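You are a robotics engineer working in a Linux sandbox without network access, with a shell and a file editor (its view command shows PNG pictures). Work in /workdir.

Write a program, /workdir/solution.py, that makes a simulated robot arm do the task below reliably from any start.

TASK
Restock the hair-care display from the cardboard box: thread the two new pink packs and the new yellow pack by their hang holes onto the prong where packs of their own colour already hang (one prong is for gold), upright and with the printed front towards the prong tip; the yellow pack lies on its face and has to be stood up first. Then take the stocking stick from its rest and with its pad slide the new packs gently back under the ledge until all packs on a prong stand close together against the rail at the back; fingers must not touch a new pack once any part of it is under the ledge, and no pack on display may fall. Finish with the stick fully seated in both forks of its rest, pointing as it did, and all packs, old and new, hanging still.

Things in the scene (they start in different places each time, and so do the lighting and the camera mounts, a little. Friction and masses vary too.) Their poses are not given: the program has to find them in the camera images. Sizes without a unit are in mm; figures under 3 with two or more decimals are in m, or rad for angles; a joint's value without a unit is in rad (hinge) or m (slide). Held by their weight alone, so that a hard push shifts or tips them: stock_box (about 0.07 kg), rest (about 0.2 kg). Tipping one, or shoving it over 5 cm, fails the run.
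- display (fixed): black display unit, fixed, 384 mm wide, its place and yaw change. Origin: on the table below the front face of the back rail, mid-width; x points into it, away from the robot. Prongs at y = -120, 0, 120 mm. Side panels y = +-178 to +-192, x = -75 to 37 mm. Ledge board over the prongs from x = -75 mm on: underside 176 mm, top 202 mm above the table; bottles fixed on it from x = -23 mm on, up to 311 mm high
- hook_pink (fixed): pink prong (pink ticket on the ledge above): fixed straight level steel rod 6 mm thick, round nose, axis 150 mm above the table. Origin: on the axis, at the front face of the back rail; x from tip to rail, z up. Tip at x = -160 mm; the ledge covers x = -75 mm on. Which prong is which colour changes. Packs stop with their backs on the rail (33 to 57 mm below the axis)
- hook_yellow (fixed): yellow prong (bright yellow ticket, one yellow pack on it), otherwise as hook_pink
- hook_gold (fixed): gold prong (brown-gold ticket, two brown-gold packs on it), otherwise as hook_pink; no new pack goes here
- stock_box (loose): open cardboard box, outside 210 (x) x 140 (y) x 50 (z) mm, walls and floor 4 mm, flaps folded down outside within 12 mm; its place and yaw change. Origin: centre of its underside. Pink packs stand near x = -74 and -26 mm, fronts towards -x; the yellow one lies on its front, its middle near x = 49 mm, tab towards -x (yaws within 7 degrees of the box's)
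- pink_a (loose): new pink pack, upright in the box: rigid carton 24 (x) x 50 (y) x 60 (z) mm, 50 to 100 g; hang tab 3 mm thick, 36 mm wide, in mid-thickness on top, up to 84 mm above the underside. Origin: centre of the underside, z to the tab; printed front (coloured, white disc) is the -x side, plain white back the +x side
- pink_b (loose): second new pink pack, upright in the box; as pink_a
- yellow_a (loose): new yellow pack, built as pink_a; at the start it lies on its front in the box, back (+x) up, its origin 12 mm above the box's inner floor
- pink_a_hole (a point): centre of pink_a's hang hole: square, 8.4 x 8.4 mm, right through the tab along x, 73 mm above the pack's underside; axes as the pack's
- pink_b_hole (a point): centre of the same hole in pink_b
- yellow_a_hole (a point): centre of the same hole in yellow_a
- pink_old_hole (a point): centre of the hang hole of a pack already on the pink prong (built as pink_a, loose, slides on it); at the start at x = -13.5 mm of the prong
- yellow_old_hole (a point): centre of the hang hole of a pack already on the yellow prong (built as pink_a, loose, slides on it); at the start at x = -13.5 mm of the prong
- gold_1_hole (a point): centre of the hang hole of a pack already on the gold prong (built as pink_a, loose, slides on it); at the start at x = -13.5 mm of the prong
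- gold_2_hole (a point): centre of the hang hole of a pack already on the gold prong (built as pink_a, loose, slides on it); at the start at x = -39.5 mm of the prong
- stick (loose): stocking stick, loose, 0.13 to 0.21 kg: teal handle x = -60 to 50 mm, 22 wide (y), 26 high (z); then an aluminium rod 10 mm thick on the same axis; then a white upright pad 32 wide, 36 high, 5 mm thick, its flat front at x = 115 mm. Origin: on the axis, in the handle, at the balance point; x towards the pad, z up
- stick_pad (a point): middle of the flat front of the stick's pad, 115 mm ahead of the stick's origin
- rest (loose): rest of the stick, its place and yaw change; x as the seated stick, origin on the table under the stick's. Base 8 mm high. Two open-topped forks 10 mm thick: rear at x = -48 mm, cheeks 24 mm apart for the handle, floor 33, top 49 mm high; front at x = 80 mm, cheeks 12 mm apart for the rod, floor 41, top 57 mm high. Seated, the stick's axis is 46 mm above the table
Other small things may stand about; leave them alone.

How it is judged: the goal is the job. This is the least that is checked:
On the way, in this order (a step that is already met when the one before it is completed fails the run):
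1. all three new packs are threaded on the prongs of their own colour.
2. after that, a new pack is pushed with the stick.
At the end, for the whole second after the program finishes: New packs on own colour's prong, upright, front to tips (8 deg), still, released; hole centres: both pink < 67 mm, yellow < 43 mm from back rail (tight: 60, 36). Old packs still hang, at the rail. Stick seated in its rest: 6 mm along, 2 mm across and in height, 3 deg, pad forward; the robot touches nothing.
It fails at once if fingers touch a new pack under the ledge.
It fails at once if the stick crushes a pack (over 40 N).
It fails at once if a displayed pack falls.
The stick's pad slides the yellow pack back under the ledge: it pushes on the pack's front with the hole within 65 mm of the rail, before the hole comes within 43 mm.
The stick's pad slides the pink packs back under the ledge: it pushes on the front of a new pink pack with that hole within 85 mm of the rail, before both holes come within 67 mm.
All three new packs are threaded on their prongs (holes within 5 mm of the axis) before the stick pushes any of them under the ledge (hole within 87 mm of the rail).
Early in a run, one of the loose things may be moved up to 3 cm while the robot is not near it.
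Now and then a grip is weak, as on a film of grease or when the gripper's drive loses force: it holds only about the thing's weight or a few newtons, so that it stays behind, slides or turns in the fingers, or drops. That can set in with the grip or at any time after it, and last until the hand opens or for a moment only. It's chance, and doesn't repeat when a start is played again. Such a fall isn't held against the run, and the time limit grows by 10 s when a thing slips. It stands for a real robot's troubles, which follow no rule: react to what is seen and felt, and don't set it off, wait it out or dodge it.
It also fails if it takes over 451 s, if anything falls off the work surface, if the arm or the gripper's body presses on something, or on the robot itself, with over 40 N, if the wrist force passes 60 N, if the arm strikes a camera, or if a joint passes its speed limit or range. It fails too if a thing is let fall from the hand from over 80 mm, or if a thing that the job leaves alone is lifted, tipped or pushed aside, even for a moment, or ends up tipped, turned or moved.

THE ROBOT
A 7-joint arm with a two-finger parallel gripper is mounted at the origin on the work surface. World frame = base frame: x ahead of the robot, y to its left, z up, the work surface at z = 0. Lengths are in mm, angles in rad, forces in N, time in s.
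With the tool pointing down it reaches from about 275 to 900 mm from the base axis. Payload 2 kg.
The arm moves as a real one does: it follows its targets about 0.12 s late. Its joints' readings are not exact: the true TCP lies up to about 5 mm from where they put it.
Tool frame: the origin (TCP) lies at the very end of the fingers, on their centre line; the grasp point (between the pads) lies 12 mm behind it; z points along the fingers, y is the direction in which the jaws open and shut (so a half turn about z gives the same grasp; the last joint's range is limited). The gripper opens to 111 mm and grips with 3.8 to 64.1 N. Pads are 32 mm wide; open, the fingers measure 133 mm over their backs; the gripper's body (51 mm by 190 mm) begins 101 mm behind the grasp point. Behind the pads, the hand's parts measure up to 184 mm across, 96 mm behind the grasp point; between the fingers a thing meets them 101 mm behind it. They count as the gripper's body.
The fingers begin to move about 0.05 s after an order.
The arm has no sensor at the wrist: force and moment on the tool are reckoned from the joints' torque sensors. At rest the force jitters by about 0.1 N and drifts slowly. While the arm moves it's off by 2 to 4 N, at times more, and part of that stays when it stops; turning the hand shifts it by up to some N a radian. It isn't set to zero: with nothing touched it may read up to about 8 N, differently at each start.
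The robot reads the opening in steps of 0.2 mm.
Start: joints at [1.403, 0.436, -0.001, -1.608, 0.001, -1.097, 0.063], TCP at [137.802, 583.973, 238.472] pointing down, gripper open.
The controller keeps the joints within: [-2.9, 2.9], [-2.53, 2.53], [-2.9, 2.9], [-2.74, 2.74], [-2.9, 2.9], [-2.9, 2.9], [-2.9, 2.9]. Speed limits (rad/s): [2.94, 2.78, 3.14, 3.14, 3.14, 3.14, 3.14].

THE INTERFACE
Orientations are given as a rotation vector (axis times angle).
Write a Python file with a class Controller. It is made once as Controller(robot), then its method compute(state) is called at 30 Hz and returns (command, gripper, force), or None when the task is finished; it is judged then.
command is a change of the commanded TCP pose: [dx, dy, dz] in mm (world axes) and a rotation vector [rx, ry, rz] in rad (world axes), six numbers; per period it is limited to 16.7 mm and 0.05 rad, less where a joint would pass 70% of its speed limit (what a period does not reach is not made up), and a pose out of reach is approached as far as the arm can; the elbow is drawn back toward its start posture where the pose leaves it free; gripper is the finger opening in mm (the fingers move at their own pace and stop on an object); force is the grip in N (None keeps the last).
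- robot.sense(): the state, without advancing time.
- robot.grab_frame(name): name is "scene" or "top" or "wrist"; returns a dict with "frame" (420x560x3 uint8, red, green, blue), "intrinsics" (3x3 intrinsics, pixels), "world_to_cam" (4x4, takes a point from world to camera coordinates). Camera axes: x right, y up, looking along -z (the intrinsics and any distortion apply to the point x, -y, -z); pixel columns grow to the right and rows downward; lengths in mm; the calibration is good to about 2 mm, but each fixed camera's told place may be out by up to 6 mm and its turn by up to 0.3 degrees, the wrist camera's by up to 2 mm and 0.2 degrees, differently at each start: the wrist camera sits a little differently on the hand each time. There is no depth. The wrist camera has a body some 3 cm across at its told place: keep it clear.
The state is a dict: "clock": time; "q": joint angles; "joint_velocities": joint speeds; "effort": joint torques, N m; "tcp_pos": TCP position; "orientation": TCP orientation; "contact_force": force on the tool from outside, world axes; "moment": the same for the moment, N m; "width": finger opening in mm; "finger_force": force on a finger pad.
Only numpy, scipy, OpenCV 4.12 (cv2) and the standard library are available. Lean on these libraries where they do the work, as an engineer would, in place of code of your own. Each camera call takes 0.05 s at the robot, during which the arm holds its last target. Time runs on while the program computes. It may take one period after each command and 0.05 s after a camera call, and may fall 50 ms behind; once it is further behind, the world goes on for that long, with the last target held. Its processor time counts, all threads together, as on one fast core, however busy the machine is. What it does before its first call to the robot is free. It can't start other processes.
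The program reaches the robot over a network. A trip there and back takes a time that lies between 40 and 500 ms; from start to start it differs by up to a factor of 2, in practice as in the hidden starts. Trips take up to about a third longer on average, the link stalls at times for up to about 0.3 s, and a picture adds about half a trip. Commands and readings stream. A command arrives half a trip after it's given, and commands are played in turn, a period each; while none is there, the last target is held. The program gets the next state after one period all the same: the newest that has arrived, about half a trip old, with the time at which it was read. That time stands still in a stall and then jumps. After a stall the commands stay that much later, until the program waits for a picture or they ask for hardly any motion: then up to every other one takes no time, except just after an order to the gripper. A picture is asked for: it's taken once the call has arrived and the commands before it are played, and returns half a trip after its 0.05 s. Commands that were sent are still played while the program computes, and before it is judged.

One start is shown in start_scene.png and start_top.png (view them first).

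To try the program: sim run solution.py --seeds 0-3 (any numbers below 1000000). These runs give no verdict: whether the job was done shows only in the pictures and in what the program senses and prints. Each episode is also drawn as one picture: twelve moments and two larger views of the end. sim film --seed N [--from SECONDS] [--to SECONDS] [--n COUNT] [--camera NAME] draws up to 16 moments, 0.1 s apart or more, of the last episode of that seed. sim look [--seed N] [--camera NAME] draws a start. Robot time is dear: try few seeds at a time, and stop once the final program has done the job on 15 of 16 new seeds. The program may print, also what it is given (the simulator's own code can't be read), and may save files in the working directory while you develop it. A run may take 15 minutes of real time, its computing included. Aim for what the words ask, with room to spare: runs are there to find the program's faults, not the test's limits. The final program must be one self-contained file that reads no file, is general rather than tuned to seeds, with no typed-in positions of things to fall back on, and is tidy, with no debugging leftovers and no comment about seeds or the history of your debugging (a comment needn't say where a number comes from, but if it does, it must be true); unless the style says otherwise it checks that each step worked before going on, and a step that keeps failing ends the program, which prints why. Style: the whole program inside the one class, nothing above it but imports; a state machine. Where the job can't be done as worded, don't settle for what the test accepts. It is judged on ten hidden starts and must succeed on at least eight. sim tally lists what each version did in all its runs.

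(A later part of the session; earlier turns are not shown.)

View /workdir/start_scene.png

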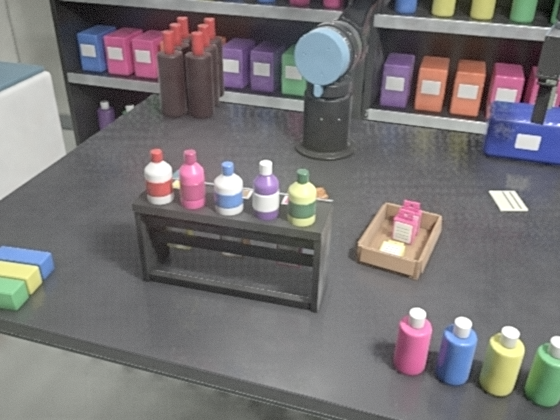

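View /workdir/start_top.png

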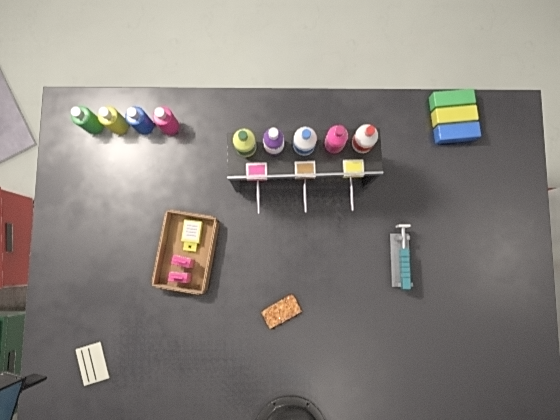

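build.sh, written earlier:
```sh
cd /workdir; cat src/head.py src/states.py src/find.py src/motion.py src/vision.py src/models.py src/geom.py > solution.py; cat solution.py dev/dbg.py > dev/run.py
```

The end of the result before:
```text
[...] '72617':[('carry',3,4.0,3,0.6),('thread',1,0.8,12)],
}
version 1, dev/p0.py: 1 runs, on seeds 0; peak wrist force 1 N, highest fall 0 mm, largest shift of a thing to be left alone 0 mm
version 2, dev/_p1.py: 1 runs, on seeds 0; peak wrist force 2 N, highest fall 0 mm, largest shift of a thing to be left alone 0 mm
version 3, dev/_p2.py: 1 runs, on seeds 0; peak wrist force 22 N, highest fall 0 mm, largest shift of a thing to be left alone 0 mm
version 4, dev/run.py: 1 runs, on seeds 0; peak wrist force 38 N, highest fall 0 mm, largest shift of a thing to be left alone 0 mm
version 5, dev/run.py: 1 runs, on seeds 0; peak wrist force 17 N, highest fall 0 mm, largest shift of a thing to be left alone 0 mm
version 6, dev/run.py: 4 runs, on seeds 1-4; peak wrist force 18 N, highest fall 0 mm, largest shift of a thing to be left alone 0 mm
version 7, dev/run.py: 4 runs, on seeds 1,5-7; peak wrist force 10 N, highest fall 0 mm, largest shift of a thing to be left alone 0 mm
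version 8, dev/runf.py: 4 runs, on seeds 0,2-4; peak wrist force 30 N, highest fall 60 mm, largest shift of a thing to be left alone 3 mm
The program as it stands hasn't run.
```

```bash
cd /workdir && sed -n 165,212p src/states.py; cat dev/show.py dev/ed.py dev/t.py; nproc
```

View /workdir/start_scene.png

```bash
cd /workdir && time python3 dev/t11.py 1 60
```

```text
            self.held["pose"] = pose
            raise self.Trouble("the pack slipped in the fingers", "set_down")

    def _put(self, place, margin):
        """Lower the held pack on to a place from a margin above it, let go and rise."""
        colour, width = self.held["colour"], self.held["width"]
        tool = place @ np.linalg.inv(self.held["pose"])
        yield from self._move(self._shifted(tool, (0, 0, margin)), 130)
        yield from self._settle()
        room = min(self._corners(tool @ block)[:, 2].min() for block in self._hand(width)) - self._floor(place[:3, 3])
        yield from self._feel(np.array([0, 0, -margin - np.clip(room - 7, -margin / 2, 4)]), margin / 2, 3)
        self.held = None
        yield from self._jaws(width + 22)
        yield from self._move(self._shifted(self.command, (0, 0, 75)), 130)
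        self.leads[colour].insert(0, self._apply(place, self.pack_model["middle"]))
        self.loose[colour].insert(0, place)

    def _state_reposition(self):
        """Stand the held pack up, or lay it where it can be stood up, and let go to grasp it anew."""
        yield from self._travel(self._shifted(self.drop_off @ np.linalg.inv(self.held["pose"]), (0, 0, 60)))
        self._check_pack((yield from self._look()), 4)
        yield from self._put(self.drop_off, 6)
        return "find_pack"

    def _state_set_down(self):
        """The grip is not to be trusted: put the pack down close by, to take it afresh."""
        if not self._holding():
            raise self.Trouble("the pack fell out of the fingers", "dropped")
        grasp, obstacles = np.linalg.inv(self.held["pose"]), self._obstacles()
        here = self.command @ self.held["pose"]
        places = self._places(here, True, obstacles)
        below = self._pose(*here[:2, 3], self._floor(here[:3, 3]), self._yaw(here))
        if here[2, 2] > 0.9 and self._gap(below @ self.pack_model["bulk"], obstacles) > 6:
            places.insert(0, below)
        for place in places:
            above = self._shifted(place @ grasp, (0, 0, 60))
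            if self._can_put(place, grasp, self.held["width"], obstacles) and self._way_to(above):
                yield from self._travel(above)
                yield from self._put(place, 12)
                return "find_pack"
        return "let_go"

    def _state_let_go(self):
        """However the thing hangs in the fingers, lower it on to free table and open them."""
        if not self._holding():
            return "dropped"
        colour, width = self.held["colour"], self.held["width"]
        room, obstacles = self._blocks((-90, 110, -60, 60, -100, 0)), self._obstacles()[1:]
from t import *
import warnings;warnings.simplefilter('ignore')
sys.path.insert(0,'.')
from solution import Controller
def opened(tag):
    L=pickle.load(open(f'log/{tag}.pkl','rb'));c=Controller(None);c.mount=L['mount'];c.display=L['display']
    class Vs:
        def __getitem__(s,i):
            p=L['pics'][i]
            if p['f']['frame'].ndim<3: p['f']['frame']=cv2.imdecode(p['f']['frame'],1)
            return c._view(p['f'],p['st']['width'] if p['cam']=='wrist' else None)
    return L,c,Vs()
if __name__=='__main__':
    L,c,V=opened(sys.argv[1]);out=[];tags=[]
    zoom=float(sys.argv[3]) if len(sys.argv)>3 else 1
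    for i in eval(sys.argv[2]):
        v=V[i];items={}
        for j,fn,nm,P,s,hand in L['fits']:
            if j==i and fn!='_best_pose' and nm!='prong': items[nm,fn if fn!='BEST' else id(P)]=(getattr(c,nm+'_model'),v['tool']@P if hand else P)
        items=list(items.values())
        out.append(draw(c,v,items,zoom,(560,420) if zoom>1 and items else None)[:420,:560] );tags.append(f"{i} {L['pics'][i]['name']}")
    mont(out,'m.png',3,tags)
def sub(fn,*pairs):
    s=open(fn).read()
    for a,b in pairs:
        assert a in s,(fn,a)
        s=s.replace(a,b)
    open(fn,'w').write(s)
def between(fn,a,b,new):
    s=open(fn).read();i=s.index(a);j=s.index(b,i) if b else len(s)
    open(fn,'w').write(s[:i]+new+s[j:])
import pickle,sys,time,cv2,numpy as np; sys.path.insert(0,'dev')
from mont import mont
from scipy.spatial.transform import Rotation as Rot
np.set_printoptions(precision=2,suppress=True,linewidth=200)
def p6(T): return np.r_[T[:3,3],Rot.from_matrix(T[:3,:3]).as_euler('ZYX',degrees=True)]
def draw(c,view,items,k=1,crop=None):
    im=cv2.resize(np.uint8(view['image'][...,::-1]),None,fx=k,fy=k,interpolation=cv2.INTER_CUBIC)
    for model,pose in items:
        E=model['edges'];pts=c._apply(pose,E[:,0])
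        vis=~c._hidden(pts,view['eye'],np.concatenate([pose@model['solids'],view['hand'],c._blocks((9e3,9001,0,1,0,1))]))
        a=(c._project(view,c._apply(pose,E[:,0]-E[:,1]*.6))+.5)*k-.5;b=(c._project(view,c._apply(pose,E[:,0]+E[:,1]*.6))+.5)*k-.5
        for p,q in zip(a[vis],b[vis]):
            if np.abs(p).max()<5000: cv2.line(im,tuple(np.int32(p*16)),tuple(np.int32(q*16)),(0,255,0),1,cv2.LINE_AA,4)
    if crop:
        m=(c._project(view,c._apply(items[0][1],items[0][0]['middle']))*k).astype(int)
        im=c._window(im,m-np.array(crop)//2,crop)
    return im
def load(name,c):
    log,pics=pickle.load(open(f'log/{name}.pkl','rb'))
    st,d=pickle.load(open('log/p0.pkl','rb'))
    T=np.eye(4);T[:3,:3]=Rot.from_rotvec(st['orientation']).as_matrix();T[:3,3]=st['tcp_pos']
    c.mount=np.linalg.inv(T)@np.linalg.inv(d['wrist']['world_to_cam'])
    return {(p[0] if p[1]=='wrist' else p[0]+p[1]):c._view(p[2],p[3]['width'] if p[1]=='wrist' else None) for p in pics}
4
```

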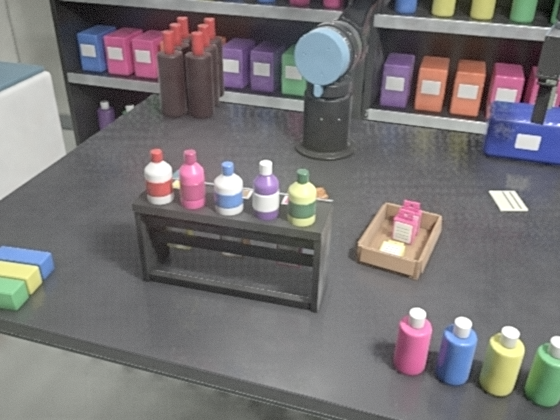

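```text
fail 0 (90, 0) box [ -3.93 -18.08  16.  ] tab [ 0.71 -0.71  0.  ] x [ 0. -0. -1.]
fail 0 (90, 0) box [55.26 -6.18 16.  ] tab [-0.91 -0.42  0.  ] x [-0. -0. -1.]
fail 0 (0, 90) table [-144.15  -49.86   25.  ] tab [-0.71  0.71  0.  ] x [-0.71 -0.71  0.  ]
fail 0 (0, -90) table [-115.1   127.61   25.  ] tab [ 0.42 -0.91  0.  ] x [-0.91 -0.42  0.  ]
fail 0 (90, 0) box [ 39.91 -16.4   16.  ] tab [ 0.77 -0.64  0.  ] x [ 0. -0. -1.]
fail 0 (90, 0) table [-166.66 -125.9    12.  ] tab [0. 1. 0.] x [ 0.  0. -1.]
fail 0 (0, 90) box [ 46.38 -25.77  29.  ] tab [-0.94 -0.34  0.  ] x [ 0.34 -0.94  0.  ]
fail 0 (-90, 0) table [-210.9    69.26   12.  ] tab [ 0.91 -0.42  0.  ] x [-0.  0.  1.]
loop 4 (90, 0) table [-234.03   28.12   12.  ] tab [0.57 0.82 0.  ] x [-0.  0. -1.]
fail 0 (0, -90) table [-157.99  -22.75   25.  ] tab [0.71 0.71 0.  ] x [ 0.71 -0.71  0.  ]
fail 0 (0, -90) table [-148.08   15.79   25.  ] tab [ 0.42 -0.91  0.  ] x [-0.91 -0.42  0.  ]
fail 0 (0, -90) table [-122.56  -94.55   25.  ] tab [-0. -1.  0.] x [-1.  0.  0.]
fail 0 (0, -90) table [-128.95  -78.52   25.  ] tab [-0.64 -0.77  0.  ] x [-0.77  0.64  0.  ]
fail 0 (0, 90) table [-142.04  128.1    25.  ] tab [ 0.82 -0.57  0.  ] x [0.57 0.82 0.  ]
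fail 0 (0, -90) box [28.72 29.09 29.  ] tab [1.   0.09 0.  ] x [ 0.09 -1.    0.  ]
fail 0 (0, 90) table [-133.03  -78.57   25.  ] tab [ 0.94 -0.34  0.  ] x [ 0.34  0.94 -0.  ]
fail 0 (-90, 0) table [-114.89  184.43   12.  ] tab [-0.57 -0.82  0.  ] x [-0.  0.  1.]
[(('box', 'fail', 0), 5), (('box', 'ok', 1), 7), (('box', 'ok', 2), 2), (('table', 'fail', 0), 11), (('table', 'loop', 4), 1), (('table', 'ok', 0), 6), (('table', 'ok', 1), 16), (('table', 'ok', 2), 12)] [0.11 0.33 4.97]

real	0m34.480s
user	0m34.813s
sys	0m0.108s
```

```bash
cd /workdir && cat > /tmp/e1.py <<'EOF'
import sys; sys.path.insert(0,'dev'); from ed import *
import re
for f in ('src/states.py','src/motion.py'):
    s=open(f).read().replace('width + 22','width + self.SPARE'); open(f,'w').write(s)
sub('src/head.py',("    WIDE_OPEN = 111\n","    WIDE_OPEN = 111\n    SPARE = 16              # how much wider than a thing the fingers open around it\n"))
between('src/motion.py','    def _places(','    def _can_put(','''    def _places(self, pose, upright, obstacles):
        """Free places for a pack, the nearest and best turned first.

        Either upright with its front to the robot, or on the face it lies on, turned for standing up.
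        """
        spots = [self._apply(self.display, (x, y, 0)) for x in (-235, -285, -345) for y in (-130, -65, 0, 65, 130)]
        if upright and sum(map(len, self.loose.values())) >= len(self.to_hang) - 1:
            spots += [self._apply(self.box, (x, 0, 0)) for x in (-30, 10, 50)]
        if upright:
            attitude, room = np.eye(4), self._blocks((-22, 22, -48, 48, 0, 130))
            turns = (0, -20, 20, -50, 50, -85, 85, -120, 120)
        else:
            lowest = np.abs(pose[2, :2]).argmax()
            side = np.sign(pose[2, lowest])
            attitude = (self._pose(30, 0, 12, pitch=-90 * side) if lowest == 0
                        else self._pose(30, 0, 25, yaw=-90 * side, roll=90 * side))
            attitude = attitude @ self._pose(yaw=0)
            room = self._blocks((-56, 36, -48, 48, 0, 60))
            turns = (0, -45, 45, -90, 90, -135, 135)
        places = []
        for spot, turn in itertools.product(spots, turns):
            bearing = np.degrees(np.arctan2(spot[1], spot[0]))
            place = self._pose(*spot[:2], self._floor(spot), bearing * (0.5 if upright else 1) + turn)
            if self._gap(place @ room, obstacles[1:]) > 5:
                distance, angle = self._difference(place @ attitude, pose)
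                places.append(((abs(turn) if upright else angle / 2) + distance / 5, place @ attitude))
        return [place for _, place in sorted(places, key=lambda item: item[0])]

''')
between('src/motion.py','    def _plan_pack_grasp(',None,'''    def _plan_threading(self, pose, obstacles):
        """A grasp from above on an upright pack: the grasp, its width and the approach pose; or None."""
        options = [(tilt + (x + 4) / 2, self._grasp_at(x, 0, 42, 0, tilt), 50)
                   for tilt in (0, 10, 20) for x in (-4, 0, 4)]
        for grasp, width, outside, _ in self._grasps(self.pack_model, pose, options, obstacles):
            return grasp, width, outside, None
        return None

    def _plan_reposition(self, pose, upright, obstacles):
        """A way to stand a pack up, or to lay it where it can be stood up.

        Returns the grasp, its width, the approach pose and the place to put the pack; or None.
        """
        options = []
        for (yaw, width), tilt, sign, shift in itertools.product(
                ((0, 50), (180, 50), (90, 24), (270, 24)),
                (0, 25, 40, 50, 58) if upright else (60, 75, 90, 110, 130), (1, -1), (0, 6, 12)):
            x, y = -sign * shift * self._pose(yaw=yaw)[:2, 0]
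            grasp = self._grasp_at(x, y, 40 if upright else 32, yaw, sign * tilt)
            lean = np.degrees(np.arccos(np.clip(-(pose @ grasp)[2, 2], -1, 1)))
            options.append((shift + (upright * tilt ** 2 + 1.4 * lean ** 2) / 50 + (width < 50) * 10, grasp, width))
        places = self._places(pose, upright, obstacles)
        leads_on = functools.cache(lambda index: upright or self._plan_reposition(places[index], True, obstacles))
        for grasp, width, outside, joints in itertools.islice(self._grasps(self.pack_model, pose, options, obstacles), 6):
            load = np.concatenate([self._hand(width), np.linalg.inv(grasp) @ self.pack_model["bulk"]])
            free = (item for item in enumerate(places) if self._can_put(item[1], grasp, width, obstacles))
            for index, place in itertools.islice(free, 12):
                above = self._shifted(place @ grasp, (0, 0, 60))
                way = self._route(outside, above, load, obstacles)
                next_look = self._down(*place[:2, 3], 150, np.degrees(np.arctan2(place[1, 3], place[0, 3])))
                after = self._follow([*way, place @ grasp, above, next_look], outside, joints) if way else None
                if after is not None and after[5] < 0 and leads_on(index):     # < 0: the wrist has not flipped
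                    return grasp, width, outside, place
        return None

    def _plan_drag(self, pose, obstacles):
        """A grasp, square to a pack or not, to slide it to the middle of the box or away from the display.

        Returns the tool's poses from the approach to the end of the slide, and the width; or None.
        """
        middle = self._apply(pose, (0, 0, 36))
        floor = self._floor(middle)
        y = self._apply(np.linalg.inv(self.display), middle)[1]
        goal = self.box[:3, 3] if floor else self._apply(self.display, (-260, np.clip(y, -100, 100), 0))
        slide = (goal - middle) * (1, 1, 0)
        corners = np.vstack([self._corners(block) for block in pose @ self.pack_model["bulk"]])
        height = max(corners[:, 2].max() - 40, floor + 5)
        options = []
        for yaw, tilt, back in itertools.product(range(-90, 91, 15), (0, 25, 40, 50), (0, 12)):
            tool = self._down(*middle[:2], height + 16 * np.sin(np.radians(tilt)), yaw, tilt)
            tool = self._shifted(tool, (8 * np.sin(np.radians(tilt)) - back) * self._pose(yaw=yaw)[:3, 0])
            across = (corners - tool[:3, 3]) @ tool[:3, 1]
            tool = tool @ self._pose(y=(across.max() + across.min()) / 2)
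            if np.ptp(across) + self.SPARE <= self.WIDE_OPEN:
                askew = 1 - np.abs(tool[:3, 1] @ pose[:3, :3]).max()
                options.append((100 * askew + tilt / 5 + back, np.linalg.inv(pose) @ tool, np.ptp(across)))
        for grasp, width, outside, joints in self._grasps(self.pack_model, pose, options, obstacles):
            start, end = pose @ grasp, self._shifted(pose @ grasp, slide)
            if (np.linalg.norm(slide) > 10 and self._follow([start, end], outside, joints) is not None
                    and self._clearance(start, end, self._hand(width + self.SPARE), obstacles) > 3):
                return outside, start, end, width
        return None
''')
sub('src/motion.py',("            attitude = attitude @ self._pose(yaw=0)\n",""))
sub('src/head.py',("import collections\n","import collections\nimport functools\n"))
between('src/states.py','    def _state_grasp_pack(','    def _check_pack(','''    def _state_grasp_pack(self):
        """Take the pack to thread it, else to stand it up, else to lay it where it can be stood up."""
        in_display = np.linalg.inv(self.display) @ self.target @ self.pack_model["bulk"]
        if self._gap(in_display, self._blocks((self.LEDGE, 37, -192, 192, 0, 176))) < 0:
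            raise self.Trouble("the pack fell under the ledge, where the fingers must not touch it", "stop")
        obstacles = self._obstacles()
        plan = (self._plan_threading(self.target, obstacles) or self._plan_reposition(self.target, True, obstacles)
                or self._plan_reposition(self.target, False, obstacles))
        if plan is None:
            return "drag"
        grasp, width, outside, self.drop_off = plan
        view = yield from self._take(self.pack_model, self.to_hang[0], self.target, grasp, width, outside,
                                     self.PACK_GRIP, "find_pack")
        self._check_pack(view, 2 if self.drop_off is None else 5)
        return "carry" if self.drop_off is None else "reposition"

    def _state_drag(self):
        """There is no room to grasp the pack squarely: pinch it anyhow and slide it into the open."""
        plan = self._plan_drag(self.target, self._obstacles())
        if plan is None:
            raise self.Trouble("the pack lies where it cannot be grasped", "find_pack")
        outside, start, end, width = plan
        self.opening = width + self.SPARE
        yield from self._travel(outside)
        yield from self._move(start, 110)
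        yield from self._settle()
        yield from self._jaws(10, self.PACK_GRIP / 2)
        yield from self._move(end, 110)
        yield from self._jaws(width + self.SPARE)
        yield from self._move(self._shifted(end, (0, 0, 75)), 130)
        self.leads[self.to_hang[0]].insert(0, end[:3, 3])
        return "find_pack"

''')
sub('src/head.py',("    TIP = -160\n","    TIP = -160\n    LEDGE = -75\n"))
sub('dev/t11.py',("""        try: g,w,o,pl=c._plan_pack_grasp(P)
        except c.Trouble: out='fail';T.append(time.time()-t);break
        T.append(time.time()-t)
""","""        ob=c._obstacles();plan=c._plan_threading(P,ob) or c._plan_reposition(P,True,ob) or c._plan_reposition(P,False,ob)
        if plan is None:
            plan=c._plan_drag(P,ob)
            if plan is None: out='fail';T.append(time.time()-t);break
            pl=c._shifted(P,(plan[2]-plan[1])[:3,3]);res['drags',]+=1
        else: pl=plan[3]
        T.append(time.time()-t)
"""))
between('dev/dbg.py','    def _plan_pack_grasp','    FAULTS','''    def _take(s,model,colour,pose,grasp,width,*a):
        s.say('  plan',_p6(grasp),width,'tool',_p6(pose@grasp),None if s.drop_off is None else _p6(s.drop_off)); return (yield from _Base._take(s,model,colour,pose,grasp,width,*a))
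''')
EOF
python3 /tmp/e1.py && sh build.sh && python3 --version && for i in 1 2 3 4; do (OMP_NUM_THREADS=1 python3 dev/t11.py $i 50 > /tmp/o$i.txt 2>&1 &) ; done; sleep 75; cat /tmp/o[1-4].txt
```

```text
Python 3.13.15
```

```bash
sleep 45; cat /tmp/o[1-4].txt; ps aux | grep t11 | head
```

```text
agent    16137  0.0  0.0   4320  2628 ?        S    09:36   0:00 grep t11
```

```bash
sleep 120; cat /tmp/o[1-4].txt; ps aux | grep t11 | head
```

```text
fail 0 (-90, 0) table [-116.26  100.34   12.  ] tab [-0.57  0.82  0.  ] x [-0. -0.  1.]
loop 4 (0, -90) table [-230.09 -109.14   25.  ] tab [ 0.82 -0.57  0.  ] x [-0.57 -0.82  0.  ]
loop 4 (0, -90) table [-110.04 -131.11   25.  ] tab [ 0.71 -0.71  0.  ] x [-0.71 -0.71  0.  ]
fail 0 (0, 0) table [-110.35  162.72   30.  ] tab [0. 0. 1.] x [ 0.94 -0.34  0.  ]
[(('box', 'ok', 1), 11), (('box', 'ok', 2), 3), (('drags',), 10), (('table', 'fail', 0), 2), (('table', 'loop', 4), 2), (('table', 'ok', 0), 4), (('table', 'ok', 1), 10), (('table', 'ok', 2), 13), (('table', 'ok', 3), 5)] [ 0.21  2.82 35.37]
agent    16156  0.0  0.0   4320  2648 ?        S    09:38   0:00 grep t11
```

```bash
sleep 60; cat /tmp/o[124].txt; pkill -f t11.py; cd /workdir; OMP_NUM_THREADS=1 timeout 300 python3 -m cProfile -s cumtime dev/t11.py 3 14 | head -45
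```

```text
loop 4 (0, 90) table [-144.15  -49.86   25.  ] tab [-0.71  0.71  0.  ] x [-0.71 -0.71  0.  ]
fail 1 (0, -90) table [-148.08   15.79   25.  ] tab [ 0.42 -0.91  0.  ] x [-0.91 -0.42  0.  ]
loop 4 (0, -90) table [-122.56  -94.55   25.  ] tab [-0. -1.  0.] x [-1.  0.  0.]
fail 0 (0, 90) table [-142.04  128.1    25.  ] tab [ 0.82 -0.57  0.  ] x [0.57 0.82 0.  ]
loop 4 (0, 90) table [-133.03  -78.57   25.  ] tab [ 0.94 -0.34  0.  ] x [ 0.34  0.94 -0.  ]
[(('box', 'ok', 1), 8), (('box', 'ok', 2), 5), (('box', 'ok', 3), 1), (('drags',), 8), (('table', 'fail', 0), 1), (('table', 'fail', 1), 1), (('table', 'loop', 4), 3), (('table', 'ok', 0), 6), (('table', 'ok', 1), 11), (('table', 'ok', 2), 9), (('table', 'ok', 3), 5)] [ 0.19  6.63 33.19]
loop 4 (-90, 0) table [-286.08  -57.81   12.  ] tab [-0. -1.  0.] x [0. 0. 1.]
fail 0 (90, 0) box [49.07 21.5  16.  ] tab [-1.   -0.09  0.  ] x [-0. -0. -1.]
loop 4 (0, -90) table [-154.73  102.38   25.  ] tab [-0.71  0.71  0.  ] x [0.71 0.71 0.  ]
fail 0 (-90, 0) box [-58.11 -19.97  16.  ] tab [0.26 0.97 0.  ] x [-0. -0.  1.]
[(('box', 'fail', 0), 2), (('box', 'ok', 0), 1), (('box', 'ok', 1), 6), (('box', 'ok', 2), 4), (('box', 'ok', 3), 1), (('drags',), 9), (('table', 'loop', 4), 2), (('table', 'ok', 0), 5), (('table', 'ok', 1), 8), (('table', 'ok', 2), 12), (('table', 'ok', 3), 9)] [ 0.2   6.3  28.75]
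fail 0 (-90, 0) table [-116.26  100.34   12.  ] tab [-0.57  0.82  0.  ] x [-0. -0.  1.]
loop 4 (0, -90) table [-230.09 -109.14   25.  ] tab [ 0.82 -0.57  0.  ] x [-0.57 -0.82  0.  ]
loop 4 (0, -90) table [-110.04 -131.11   25.  ] tab [ 0.71 -0.71  0.  ] x [-0.71 -0.71  0.  ]
[(('box', 'ok', 1), 1), (('drags',), 4), (('table', 'fail', 0), 1), (('table', 'loop', 4), 2), (('table', 'ok', 0), 2), (('table', 'ok', 1), 4), (('table', 'ok', 2), 3), (('table', 'ok', 3), 1)] [ 0.29  8.09 38.14]
         63522989 function calls (63503255 primitive calls) in 121.163 seconds

   Ordered by: cumulative time

   ncalls  tottime  percall  cumtime  percall filename:lineno(function)
    513/1    0.005    0.000  121.164  121.164 {built-in method builtins.exec}
        1    0.015    0.015  121.164  121.164 t11.py:1(<module>)
    85/35    0.209    0.002  116.635    3.332 solution.py:1034(_plan_reposition)
    68/61    0.005    0.000   91.487    1.500 solution.py:1048(<lambda>)
     7067    0.134    0.000   67.588    0.010 solution.py:894(_clearance)
   233713   15.945    0.000   66.941    0.000 solution.py:1448(_gap)
    70737    0.160    0.000   63.067    0.001 {built-in method builtins.min}
   215571    0.773    0.000   61.987    0.000 solution.py:898(<genexpr>)
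     2771    0.060    0.000   59.122    0.021 solution.py:900(_route)
30862/27421    0.026    0.000   56.515    0.002 {built-in method builtins.all}
     6491    0.018    0.000   56.485    0.009 solution.py:913(<genexpr>)
     2810    3.810    0.001   40.682    0.014 solution.py:861(_follow)
   360596   14.271    0.000   29.041    0.000 numeric.py:1556(cross)
   126155    8.950    0.000   25.392    0.000 solution.py:850(_kinematics)
  1457820   20.254    0.000   20.254    0.000 {method 'reduce' of 'numpy.ufunc' objects}
      354    0.026    0.000   17.833    0.050 solution.py:972(_grasps)
  1081788    3.318    0.000   12.100    0.000 numeric.py:1482(moveaxis)
   281527    2.426    0.000   10.626    0.000 _linalg.py:2623(norm)
     2553    0.016    0.000    9.428    0.004 solution.py:1051(<genexpr>)
     3798    0.097    0.000    9.413    0.002 solution.py:1019(_can_put)
   233713    0.175    0.000    9.056    0.000 {method 'sum' of 'numpy.ndarray' objects}
   233713    0.120    0.000    8.881    0.000 _methods.py:49(_sum)
  1009240    8.280    0.000    8.280    0.000 {Rodrigues}
  2163716    4.653    0.000    7.287    0.000 numeric.py:1420(normalize_axis_tuple)
    11873    3.633    0.000    7.202    0.001 solution.py:760(_path)
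   233713    0.868    0.000    5.984    0.000 _stride_tricks_impl.py:481(broadcast_arrays)
    11026    0.077    0.000    5.877    0.001 solution.py:957(_exit)
   455987    3.087    0.000    4.489    0.000 _stride_tricks_impl.py:340(_broadcast_to)
       85    0.189    0.002    3.760    0.044 solution.py:992(_places)
   167148    1.655    0.000    3.359    0.000 _linalg.py:557(inv)
   360805    0.218    0.000    2.915    0.000 {method 'max' of 'numpy.ndarray' objects}
   149915    2.033    0.000    2.771    0.000 _index_tricks_impl.py:344(__getitem__)
   360805    0.151    0.000    2.697    0.000 _methods.py:41(_amax)
        5    0.011    0.002    2.487    0.497 solution.py:1061(_plan_drag)
    16023    0.792    0.000    2.312    0.000 solution.py:1430(_difference)
    40327    1.048    0.000    2.041    0.000 numeric.py:2373(isclose)
```

```bash
cd /workdir; cat > dev/t12.py <<'EOF'
from show import *
import collections
c=Controller(None);c.mount=pickle.load(open('log/62134.pkl','rb'))['mount']
c.display=c._pose(735,0,0,0);c.box=c._pose(505,310,0,0)
c.stick=c._pose(460,-290,46,0);c.stick_zone=c.stick@c._blocks((-72,127,-36,36,-46,26))
c.clutter=c._blocks((275,385,-25,85,0,40));c.start_joints=np.array([1.403,.436,0,-1.608,0,-1.097,.063])
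c.to_hang=['pink','pink','yellow'];c.near_prong={'pink':c.display};c.prong_of={'pink':0}
att=[(-90,0),(90,0),(0,90),(0,-90)][int(sys.argv[1])]
print(att,c.mount[:3,3]);ob=c._obstacles()
for xy in [(500,0),(450,-65),(450,130),(400,-130),(500,-130)]:
    row=[]
    for ty in range(0,360,30):
        P=min(c._resting(c.pack_model,[att],np.array([*xy,0.]),0,30),key=lambda P:-P[:2,2]@(np.cos(np.radians(ty)),np.sin(np.radians(ty))))
        b=np.degrees(np.arctan2(P[1,3],P[0,3]));look=c._down(*P[:2,3],215,b)
        q=c._follow([c._down(480,150,220,10),look],c._down(137.8,584,238.5,76.7),c.start_joints);c.state={'q':q};c.command=look
        t=time.time();pl=c._plan_reposition(P,True,ob)
        row.append('%3d:%s'%(ty,' --- ' if pl is None else '%4.0f '%c._yaw(pl[3])))
    print(xy,' '.join(row))
EOF
for i in 0 1 2 3; do OMP_NUM_THREADS=1 python3 dev/t12.py $i > /tmp/o$i.txt 2>&1 & done; wait; cat /tmp/o[0-3].txt
```

```text
(-90, 0) [  83.33  -10.98 -197.55]
(500, 0)   0: ---   30: ---   60: ---   90: ---  120: ---  150:  58  180:  58  210: ---  240: ---  270: ---  300: ---  330: --- 
(450, -65)   0: ---   30:  81   60: ---   90: ---  120: ---  150: ---  180: ---  210: -58  240: ---  270: ---  300: ---  330: --- 
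(450, 130)   0: ---   30: ---   60:  58   90: ---  120: ---  150: ---  180:  58  210:-113  240: ---  270: ---  300: ---  330: --- 
(400, -130)   0: ---   30:  76   60: -58   90: ---  120: ---  150: ---  180: ---  210: -58  240: ---  270: ---  300: ---  330: --- 
(500, -130)   0: ---   30: ---   60: ---   90: ---  120:  81  150: -55  180: -58  210: ---  240: ---  270: ---  300:  81  330: --- 
(90, 0) [  83.33  -10.98 -197.55]
(500, 0)   0: ---   30: ---   60: ---   90: ---  120: -13  150:  16  180:  16  210: -16  240: -16  270: ---  300: ---  330: --- 
(450, -65)   0: ---   30: -50   60: ---   90: -16  120: -58  150: ---  180: -16  210: -16  240: -16  270: -16  300: ---  330: --- 
(450, 130)   0: ---   30: ---   60: -13   90: -13  120: -13  150: -13  180: -43  210: -13  240: -13  270: -13  300: ---  330: --- 
(400, -130)   0: ---   30: -16   60: -16   90: -58  120: ---  150: ---  180: ---  210: -16  240: -16  270: -16  300: -16  330: --- 
(500, -130)   0: ---   30: ---   60: ---   90: -57  120: -58  150:  13  180: -16  210: -16  240: -16  270: -16  300:  16  330: --- 
(0, 90) [  83.33  -10.98 -197.55]
(500, 0)   0: ---   30: ---   60: ---   90: ---  120: ---  150:   0  180:   0  210: ---  240: ---  270: ---  300: ---  330: --- 
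(450, -65)   0: ---   30:  -4   60: ---   90: ---  120: ---  150: ---  180: ---  210: ---  240: ---  270: ---  300: ---  330: --- 
(450, 130)   0: ---   30: ---   60:   8   90: ---  120: ---  150: ---  180: ---  210: ---  240: ---  270: ---  300: ---  330: --- 
(400, -130)   0: ---   30:  -9   60: ---   90: ---  120: ---  150: ---  180: ---  210: ---  240: ---  270: ---  300: ---  330: --- 
(500, -130)   0: ---   30: ---   60: ---   90: ---  120:  -8  150:  -8  180: ---  210: ---  240: ---  270: ---  300:  -8  330: --- 
(0, -90) [  83.33  -10.98 -197.55]
(500, 0)   0: ---   30: ---   60: ---   90: ---  120: ---  150:   0  180:   0  210: ---  240: ---  270: ---  300: ---  330: --- 
(450, -65)   0: ---   30: ---   60: ---   90: ---  120: ---  150: ---  180: ---  210: ---  240: ---  270: ---  300: ---  330: --- 
(450, 130)   0: ---   30: ---   60:   8   90: ---  120: ---  150: ---  180: ---  210: -43  240: ---  270: ---  300: ---  330: --- 
(400, -130)   0: ---   30: ---   60: ---   90:  13  120: ---  150: ---  180: ---  210: ---  240: ---  270: ---  300: ---  330: --- 
(500, -130)   0: ---   30: ---   60: ---   90: ---  120:   0  150:   0  180:  13  210: ---  240: ---  270: ---  300:   0  330: ---
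```

```bash
cd /workdir; cat > dev/t13.py <<'EOF'
exec(open('dev/t12.py').read().split("att=[")[0])
import itertools
ob=c._obstacles()
def trial(att,xy,ty):
    P=min(c._resting(c.pack_model,[att],np.array([*xy,0.]),0,30),key=lambda P:-P[:2,2]@(np.cos(np.radians(ty)),np.sin(np.radians(ty))))
    b=np.degrees(np.arctan2(P[1,3],P[0,3]));look=c._down(*P[:2,3],215,b)
    q=c._follow([c._down(480,150,220,10),look],c._down(137.8,584,238.5,76.7),c.start_joints);c.state={'q':q};c.command=look
    self=c;pose=P;upright=True;obstacles=ob;options=[]
    for (yaw, width), tilt, sign, shift in itertools.product(((0, 50), (180, 50), (90, 24), (270, 24)),(0, 25, 40, 50, 58), (1, -1), (0,)):
        x, y = -sign * shift * self._pose(yaw=yaw)[:2, 0]
        grasp = self._grasp_at(x, y, 40 , yaw, sign * tilt)
        lean = np.degrees(np.arccos(np.clip(-(pose @ grasp)[2, 2], -1, 1)))
        options.append((shift + (upright * tilt ** 2 + 1.4 * lean ** 2) / 50 + (width < 50) * 10, grasp, width))
        o,g=c._exit(c.pack_model,pose,grasp,width,ob)
        if lean<63: print('  opt',yaw,sign*tilt,round(lean),round(g))
    places=c._places(P,True,ob)
    print(att,xy,ty,'q',q,len(places))
    for grasp,width,outside,joints in c._grasps(c.pack_model,P,options,ob):
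        load = np.concatenate([self._hand(width), np.linalg.inv(grasp) @ self.pack_model["bulk"]]);cnt=collections.Counter()
        for i,place in enumerate(places):
            turn=round((c._yaw(place)-np.degrees(np.arctan2(place[1,3],place[0,3]))/2))
            if not c._can_put(place,grasp,width,ob): continue
            above = self._shifted(place @ grasp, (0, 0, 60));way = self._route(outside, above, load, obstacles)
            if not way: cnt[turn,'route']+=1;continue
            next_look = self._down(*place[:2, 3], 150, np.degrees(np.arctan2(place[1, 3], place[0, 3])))
            a=self._follow([*way, place @ grasp, above], outside, joints)
            if a is None: cnt[turn,'ik']+=1;continue
            a=self._follow([next_look], above, a)
            cnt[turn,'ik2' if a is None else 'flip' if a[5]>0 else 'OK']+=1
        print(' grasp',p6(P@grasp),joints,sorted(cnt.items()))
trial((-90,0),(450,-65),90);trial((0,90),(450,-65),180);trial((-90,0),(450,-65),0)
EOF
OMP_NUM_THREADS=1 python3 dev/t13.py
```

```text
  opt 0 -40 50 -1
  opt 0 -50 40 -1
  opt 0 -58 32 -1
  opt 180 40 50 -1
  opt 180 50 40 -1
  opt 180 58 32 -1
(-90, 0) (450, -65) 90 q [ 0.03  0.27 -0.19 -1.94  0.06 -0.94  0.02] 107
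  opt 90 -40 50 -1
  opt 90 -50 40 14
  opt 90 -58 32 14
  opt 270 40 50 -1
  opt 270 50 40 14
  opt 270 58 32 14
(0, 90) (450, -65) 180 q [ 0.08  0.3  -0.17 -1.89  0.06 -0.95  0.02] 107
 grasp [447.71 -65.    15.81 180.    40.   180.  ] [ 0.1   0.61 -0.69 -2.5   2.27 -0.83  0.55] [((-120, 'ik'), 1), ((-20, 'ik'), 4), ((0, 'ik'), 6), ((0, 'ik2'), 1), ((20, 'ik2'), 10), ((50, 'OK'), 1), ((50, 'ik2'), 10), ((120, 'OK'), 1), ((120, 'ik'), 6)]
 grasp [446.36 -65.    14.82 180.    32.   180.  ] [ 0.23  0.53 -0.7  -2.38  1.99 -0.55  0.93] [((-20, 'ik2'), 4), ((0, 'ik2'), 8), ((20, 'ik'), 1), ((20, 'ik2'), 9), ((50, 'ik2'), 11), ((120, 'ik'), 4), ((120, 'route'), 2)]
  opt 0 -40 50 -1
  opt 0 -50 40 -1
  opt 0 -58 32 -1
  opt 180 40 50 -1
  opt 180 50 40 -1
  opt 180 58 32 -1
(-90, 0) (450, -65) 0 q [ 0.12  0.21 -0.21 -2.02  0.05 -0.92  0.03] 107
```

```bash
cd /workdir; sed -i 's/(1, -1), (0,)):/(1, -1), (0,6,12)):/; s/if lean<63: print/if g>0: print/; s/^trial((-90.*/trial((-90,0),(450,-65),90);trial((-90,0),(450,65),270);trial((0,90),(450,-65),90);trial((90,0),(450,-65),90);trial((-90,0),(500,0),180)/' dev/t13.py; OMP_NUM_THREADS=1 python3 dev/t13.py
```

```text
  opt 0 -40 50 12
  opt 0 -50 40 13
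  opt 0 -58 32 13
  opt 180 40 50 12
  opt 180 50 40 13
  opt 180 58 32 13
(-90, 0) (450, -65) 90 q [ 0.03  0.27 -0.19 -1.94  0.06 -0.94  0.02] 107
 grasp [450.   -62.71  14.81  90.    40.   180.  ] [ 0.68  0.71 -0.37 -2.11 -0.63 -0.74 -0.65] [((-120, 'ik'), 8), ((-120, 'ik2'), 4), ((-85, 'ik2'), 8), ((-50, 'ik2'), 3), ((50, 'ik'), 2), ((85, 'ik2'), 8), ((120, 'ik2'), 11)]
 grasp [450.   -61.36  13.82  90.    32.   180.  ] [ 0.61  0.63 -0.35 -2.13 -0.55 -0.66 -0.8 ] [((-120, 'ik'), 7), ((-85, 'ik2'), 5), ((-50, 'ik2'), 1), ((50, 'ik'), 2), ((85, 'ik2'), 8), ((120, 'ik'), 3), ((120, 'ik2'), 7)]
 grasp [450.   -64.19  16.29  90.    50.   180.  ] [ 0.76  0.81 -0.37 -2.08 -0.7  -0.84 -0.51] [((-120, 'ik'), 1), ((-120, 'ik2'), 11), ((-85, 'ik2'), 8), ((-50, 'ik'), 3), ((-20, 'ik'), 1), ((20, 'ik'), 1), ((50, 'ik'), 2), ((50, 'ik2'), 1), ((85, 'ik2'), 8), ((120, 'ik2'), 12)]
  opt 0 -40 50 12
  opt 0 -50 40 13
  opt 0 -58 32 13
  opt 180 40 50 12
  opt 180 50 40 13
  opt 180 58 32 13
(-90, 0) (450, 65) 270 q [ 0.4   0.26 -0.13 -1.95  0.04 -0.93  0.04] 107
 grasp [450.    62.71  14.81 -90.    40.   180.  ] [-0.42  0.57  0.15 -2.04  0.77 -0.92  0.69] [((-120, 'OK'), 1), ((-120, 'ik'), 11), ((-85, 'ik'), 8), ((-50, 'ik'), 3), ((50, 'ik'), 2), ((85, 'ik2'), 8), ((120, 'ik2'), 11)]
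 grasp [450.    61.36  13.82 -90.    32.   180.  ] [-0.31  0.51  0.12 -2.06  0.69 -0.82  0.82] [((-120, 'OK'), 1), ((-120, 'ik'), 3), ((-120, 'ik2'), 3), ((-85, 'ik'), 5), ((-50, 'ik'), 1), ((50, 'ik'), 2), ((85, 'ik2'), 8), ((120, 'ik2'), 10)]
 grasp [450.    64.19  16.29 -90.    50.   180.  ] [-0.54  0.66  0.2  -2.02  0.82 -1.03  0.57] [((-120, 'ik'), 12), ((-85, 'ik'), 8), ((-50, 'ik'), 3), ((-20, 'ik'), 1), ((20, 'ik'), 1), ((50, 'ik'), 1), ((50, 'ik2'), 2), ((85, 'ik2'), 8), ((120, 'ik2'), 12)]
  opt 90 -40 50 13
  opt 90 -40 50 19
  opt 90 -40 50 25
  opt 90 -50 40 14
  opt 90 -50 40 20
  opt 90 -50 40 26
  opt 90 -58 32 14
  opt 90 -58 32 20
  opt 90 -58 32 26
  opt 270 40 50 13
  opt 270 40 50 19
  opt 270 40 50 25
  opt 270 50 40 14
  opt 270 50 40 20
  opt 270 50 40 26
  opt 270 58 32 14
  opt 270 58 32 20
  opt 270 58 32 26
(0, 90) (450, -65) 90 q [ 0.03  0.27 -0.19 -1.94  0.06 -0.94  0.02] 107
 grasp [450.   -62.71  15.81  90.    40.   180.  ] [ 0.68  0.7  -0.37 -2.11 -0.63 -0.74 -0.65] [((-120, 'ik'), 1), ((-20, 'ik2'), 4), ((0, 'ik2'), 7), ((20, 'ik2'), 10), ((50, 'OK'), 7), ((50, 'ik'), 1), ((50, 'ik2'), 3), ((120, 'ik'), 7)]
 grasp [450.   -61.36  14.82  90.    32.   180.  ] [ 0.6   0.63 -0.35 -2.13 -0.55 -0.67 -0.8 ] [((-20, 'ik2'), 4), ((0, 'ik2'), 8), ((20, 'ik'), 2), ((20, 'ik2'), 8), ((50, 'OK'), 2), ((50, 'ik'), 8), ((50, 'ik2'), 1), ((120, 'ik'), 6)]
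 grasp [450.   -62.71  21.81  90.    40.   180.  ] [ 0.68  0.69 -0.36 -2.11 -0.64 -0.75 -0.65] [((-120, 'ik'), 1), ((-20, 'ik2'), 4), ((0, 'ik2'), 8), ((20, 'ik2'), 10), ((50, 'OK'), 6), ((50, 'ik'), 1), ((50, 'ik2'), 4), ((120, 'ik'), 7)]
 grasp [450.   -61.36  20.82  90.    32.   180.  ] [ 0.6   0.61 -0.34 -2.12 -0.55 -0.68 -0.8 ] [((-20, 'ik2'), 4), ((0, 'ik2'), 8), ((20, 'ik'), 1), ((20, 'ik2'), 9), ((50, 'OK'), 2), ((50, 'ik'), 8), ((50, 'ik2'), 1), ((120, 'ik'), 6)]
 grasp [450.   -64.19  17.29  90.    50.   180.  ] [ 0.76  0.81 -0.37 -2.08 -0.7  -0.84 -0.51] [((-120, 'ik'), 2), ((-85, 'ik'), 3), ((-50, 'ik2'), 1), ((-20, 'ik2'), 5), ((0, 'ik2'), 7), ((20, 'ik2'), 9), ((50, 'OK'), 8), ((50, 'ik2'), 3), ((85, 'OK'), 3), ((85, 'ik'), 2), ((120, 'ik'), 11)]
 grasp [450.   -62.71  27.81  90.    40.   180.  ] [ 0.67  0.67 -0.35 -2.11 -0.64 -0.77 -0.66] [((-120, 'ik'), 1), ((-20, 'ik2'), 4), ((0, 'ik2'), 8), ((20, 'ik2'), 10), ((50, 'OK'), 6), ((50, 'ik'), 1), ((50, 'ik2'), 4), ((120, 'ik'), 7)]
 grasp [450.   -61.36  26.82  90.    32.   180.  ] [ 0.59  0.6  -0.33 -2.12 -0.55 -0.7  -0.8 ] [((-20, 'ik2'), 4), ((0, 'ik2'), 8), ((20, 'ik'), 1), ((20, 'ik2'), 9), ((50, 'OK'), 2), ((50, 'ik'), 7), ((50, 'ik2'), 1), ((50, 'route'), 1), ((120, 'ik'), 6)]
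 grasp [450.   -64.19  23.29  90.    50.   180.  ] [ 0.75  0.79 -0.37 -2.08 -0.7  -0.86 -0.52] [((-120, 'ik'), 2), ((-85, 'ik'), 3), ((-50, 'ik2'), 1), ((-20, 'ik2'), 5), ((0, 'ik2'), 7), ((20, 'ik2'), 9), ((50, 'OK'), 7), ((50, 'ik2'), 4), ((85, 'OK'), 3), ((85, 'ik'), 2), ((120, 'ik'), 10)]
 grasp [450.   -64.19  29.29  90.    50.   180.  ] [ 0.75  0.78 -0.36 -2.08 -0.7  -0.87 -0.52] [((-120, 'ik'), 1), ((-85, 'ik'), 2), ((-50, 'ik2'), 1), ((-20, 'ik2'), 5), ((0, 'ik2'), 7), ((20, 'ik2'), 10), ((50, 'OK'), 7), ((50, 'ik2'), 4), ((85, 'OK'), 2), ((85, 'ik'), 2), ((120, 'ik'), 9)]
  opt 0 40 50 12
  opt 0 50 40 13
  opt 0 58 32 13
  opt 180 -40 50 12
  opt 180 -50 40 13
  opt 180 -58 32 13
(90, 0) (450, -65) 90 q [ 0.03  0.27 -0.19 -1.94  0.06 -0.94  0.02] 107
 grasp [450.   -62.71  14.81  90.    40.   180.  ] [ 0.68  0.71 -0.37 -2.11 -0.63 -0.74 -0.65] [((-120, 'ik2'), 3), ((-85, 'ik2'), 9), ((-50, 'ik'), 1), ((-50, 'ik2'), 9), ((-20, 'OK'), 2), ((20, 'ik'), 2), ((50, 'ik'), 9), ((50, 'ik2'), 1), ((85, 'ik2'), 9), ((120, 'ik2'), 4)]
 grasp [450.   -61.36  13.82  90.    32.   180.  ] [ 0.61  0.63 -0.35 -2.13 -0.55 -0.66 -0.8 ] [((-120, 'ik2'), 3), ((-85, 'ik2'), 9), ((-50, 'OK'), 2), ((-50, 'ik'), 3), ((-50, 'ik2'), 4), ((-20, 'ik'), 2), ((20, 'ik'), 1), ((50, 'ik'), 8), ((85, 'ik2'), 6), ((120, 'ik2'), 1)]
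 grasp [450.   -64.19  16.29  90.    50.   180.  ] [ 0.76  0.81 -0.37 -2.08 -0.7  -0.84 -0.51] [((-120, 'OK'), 1), ((-120, 'ik2'), 3), ((-85, 'ik2'), 9), ((-50, 'OK'), 2), ((-50, 'ik2'), 10), ((-20, 'OK'), 6), ((0, 'OK'), 2), ((0, 'ik'), 2), ((20, 'ik'), 6), ((50, 'ik'), 5), ((50, 'ik2'), 7), ((85, 'ik2'), 9), ((120, 'OK'), 1), ((120, 'ik'), 1), ((120, 'ik2'), 2)]
  opt 0 -40 50 12
  opt 0 -50 40 13
  opt 0 -58 32 13
  opt 180 40 50 12
  opt 180 50 40 13
  opt 180 58 32 13
(-90, 0) (500, 0) 180 q [ 0.17  0.37 -0.13 -1.79  0.06 -0.99  0.02] 107
 grasp [497.71  -0.    14.81   0.   -40.   180.  ] [ 0.18  0.46 -0.05 -2.58  0.12  0.6   0.02] [((-120, 'OK'), 10), ((-85, 'OK'), 3), ((-50, 'OK'), 1), ((50, 'OK'), 2), ((85, 'OK'), 6), ((85, 'ik'), 2), ((120, 'OK'), 3), ((120, 'ik'), 8)]
 grasp [496.36  -0.    13.82   0.   -32.   180.  ] [ 0.18  0.4  -0.07 -2.47  0.14  0.28 -0.03] [((-120, 'OK'), 6), ((-85, 'OK'), 2), ((50, 'OK'), 2), ((85, 'OK'), 6), ((120, 'OK'), 7)]
```

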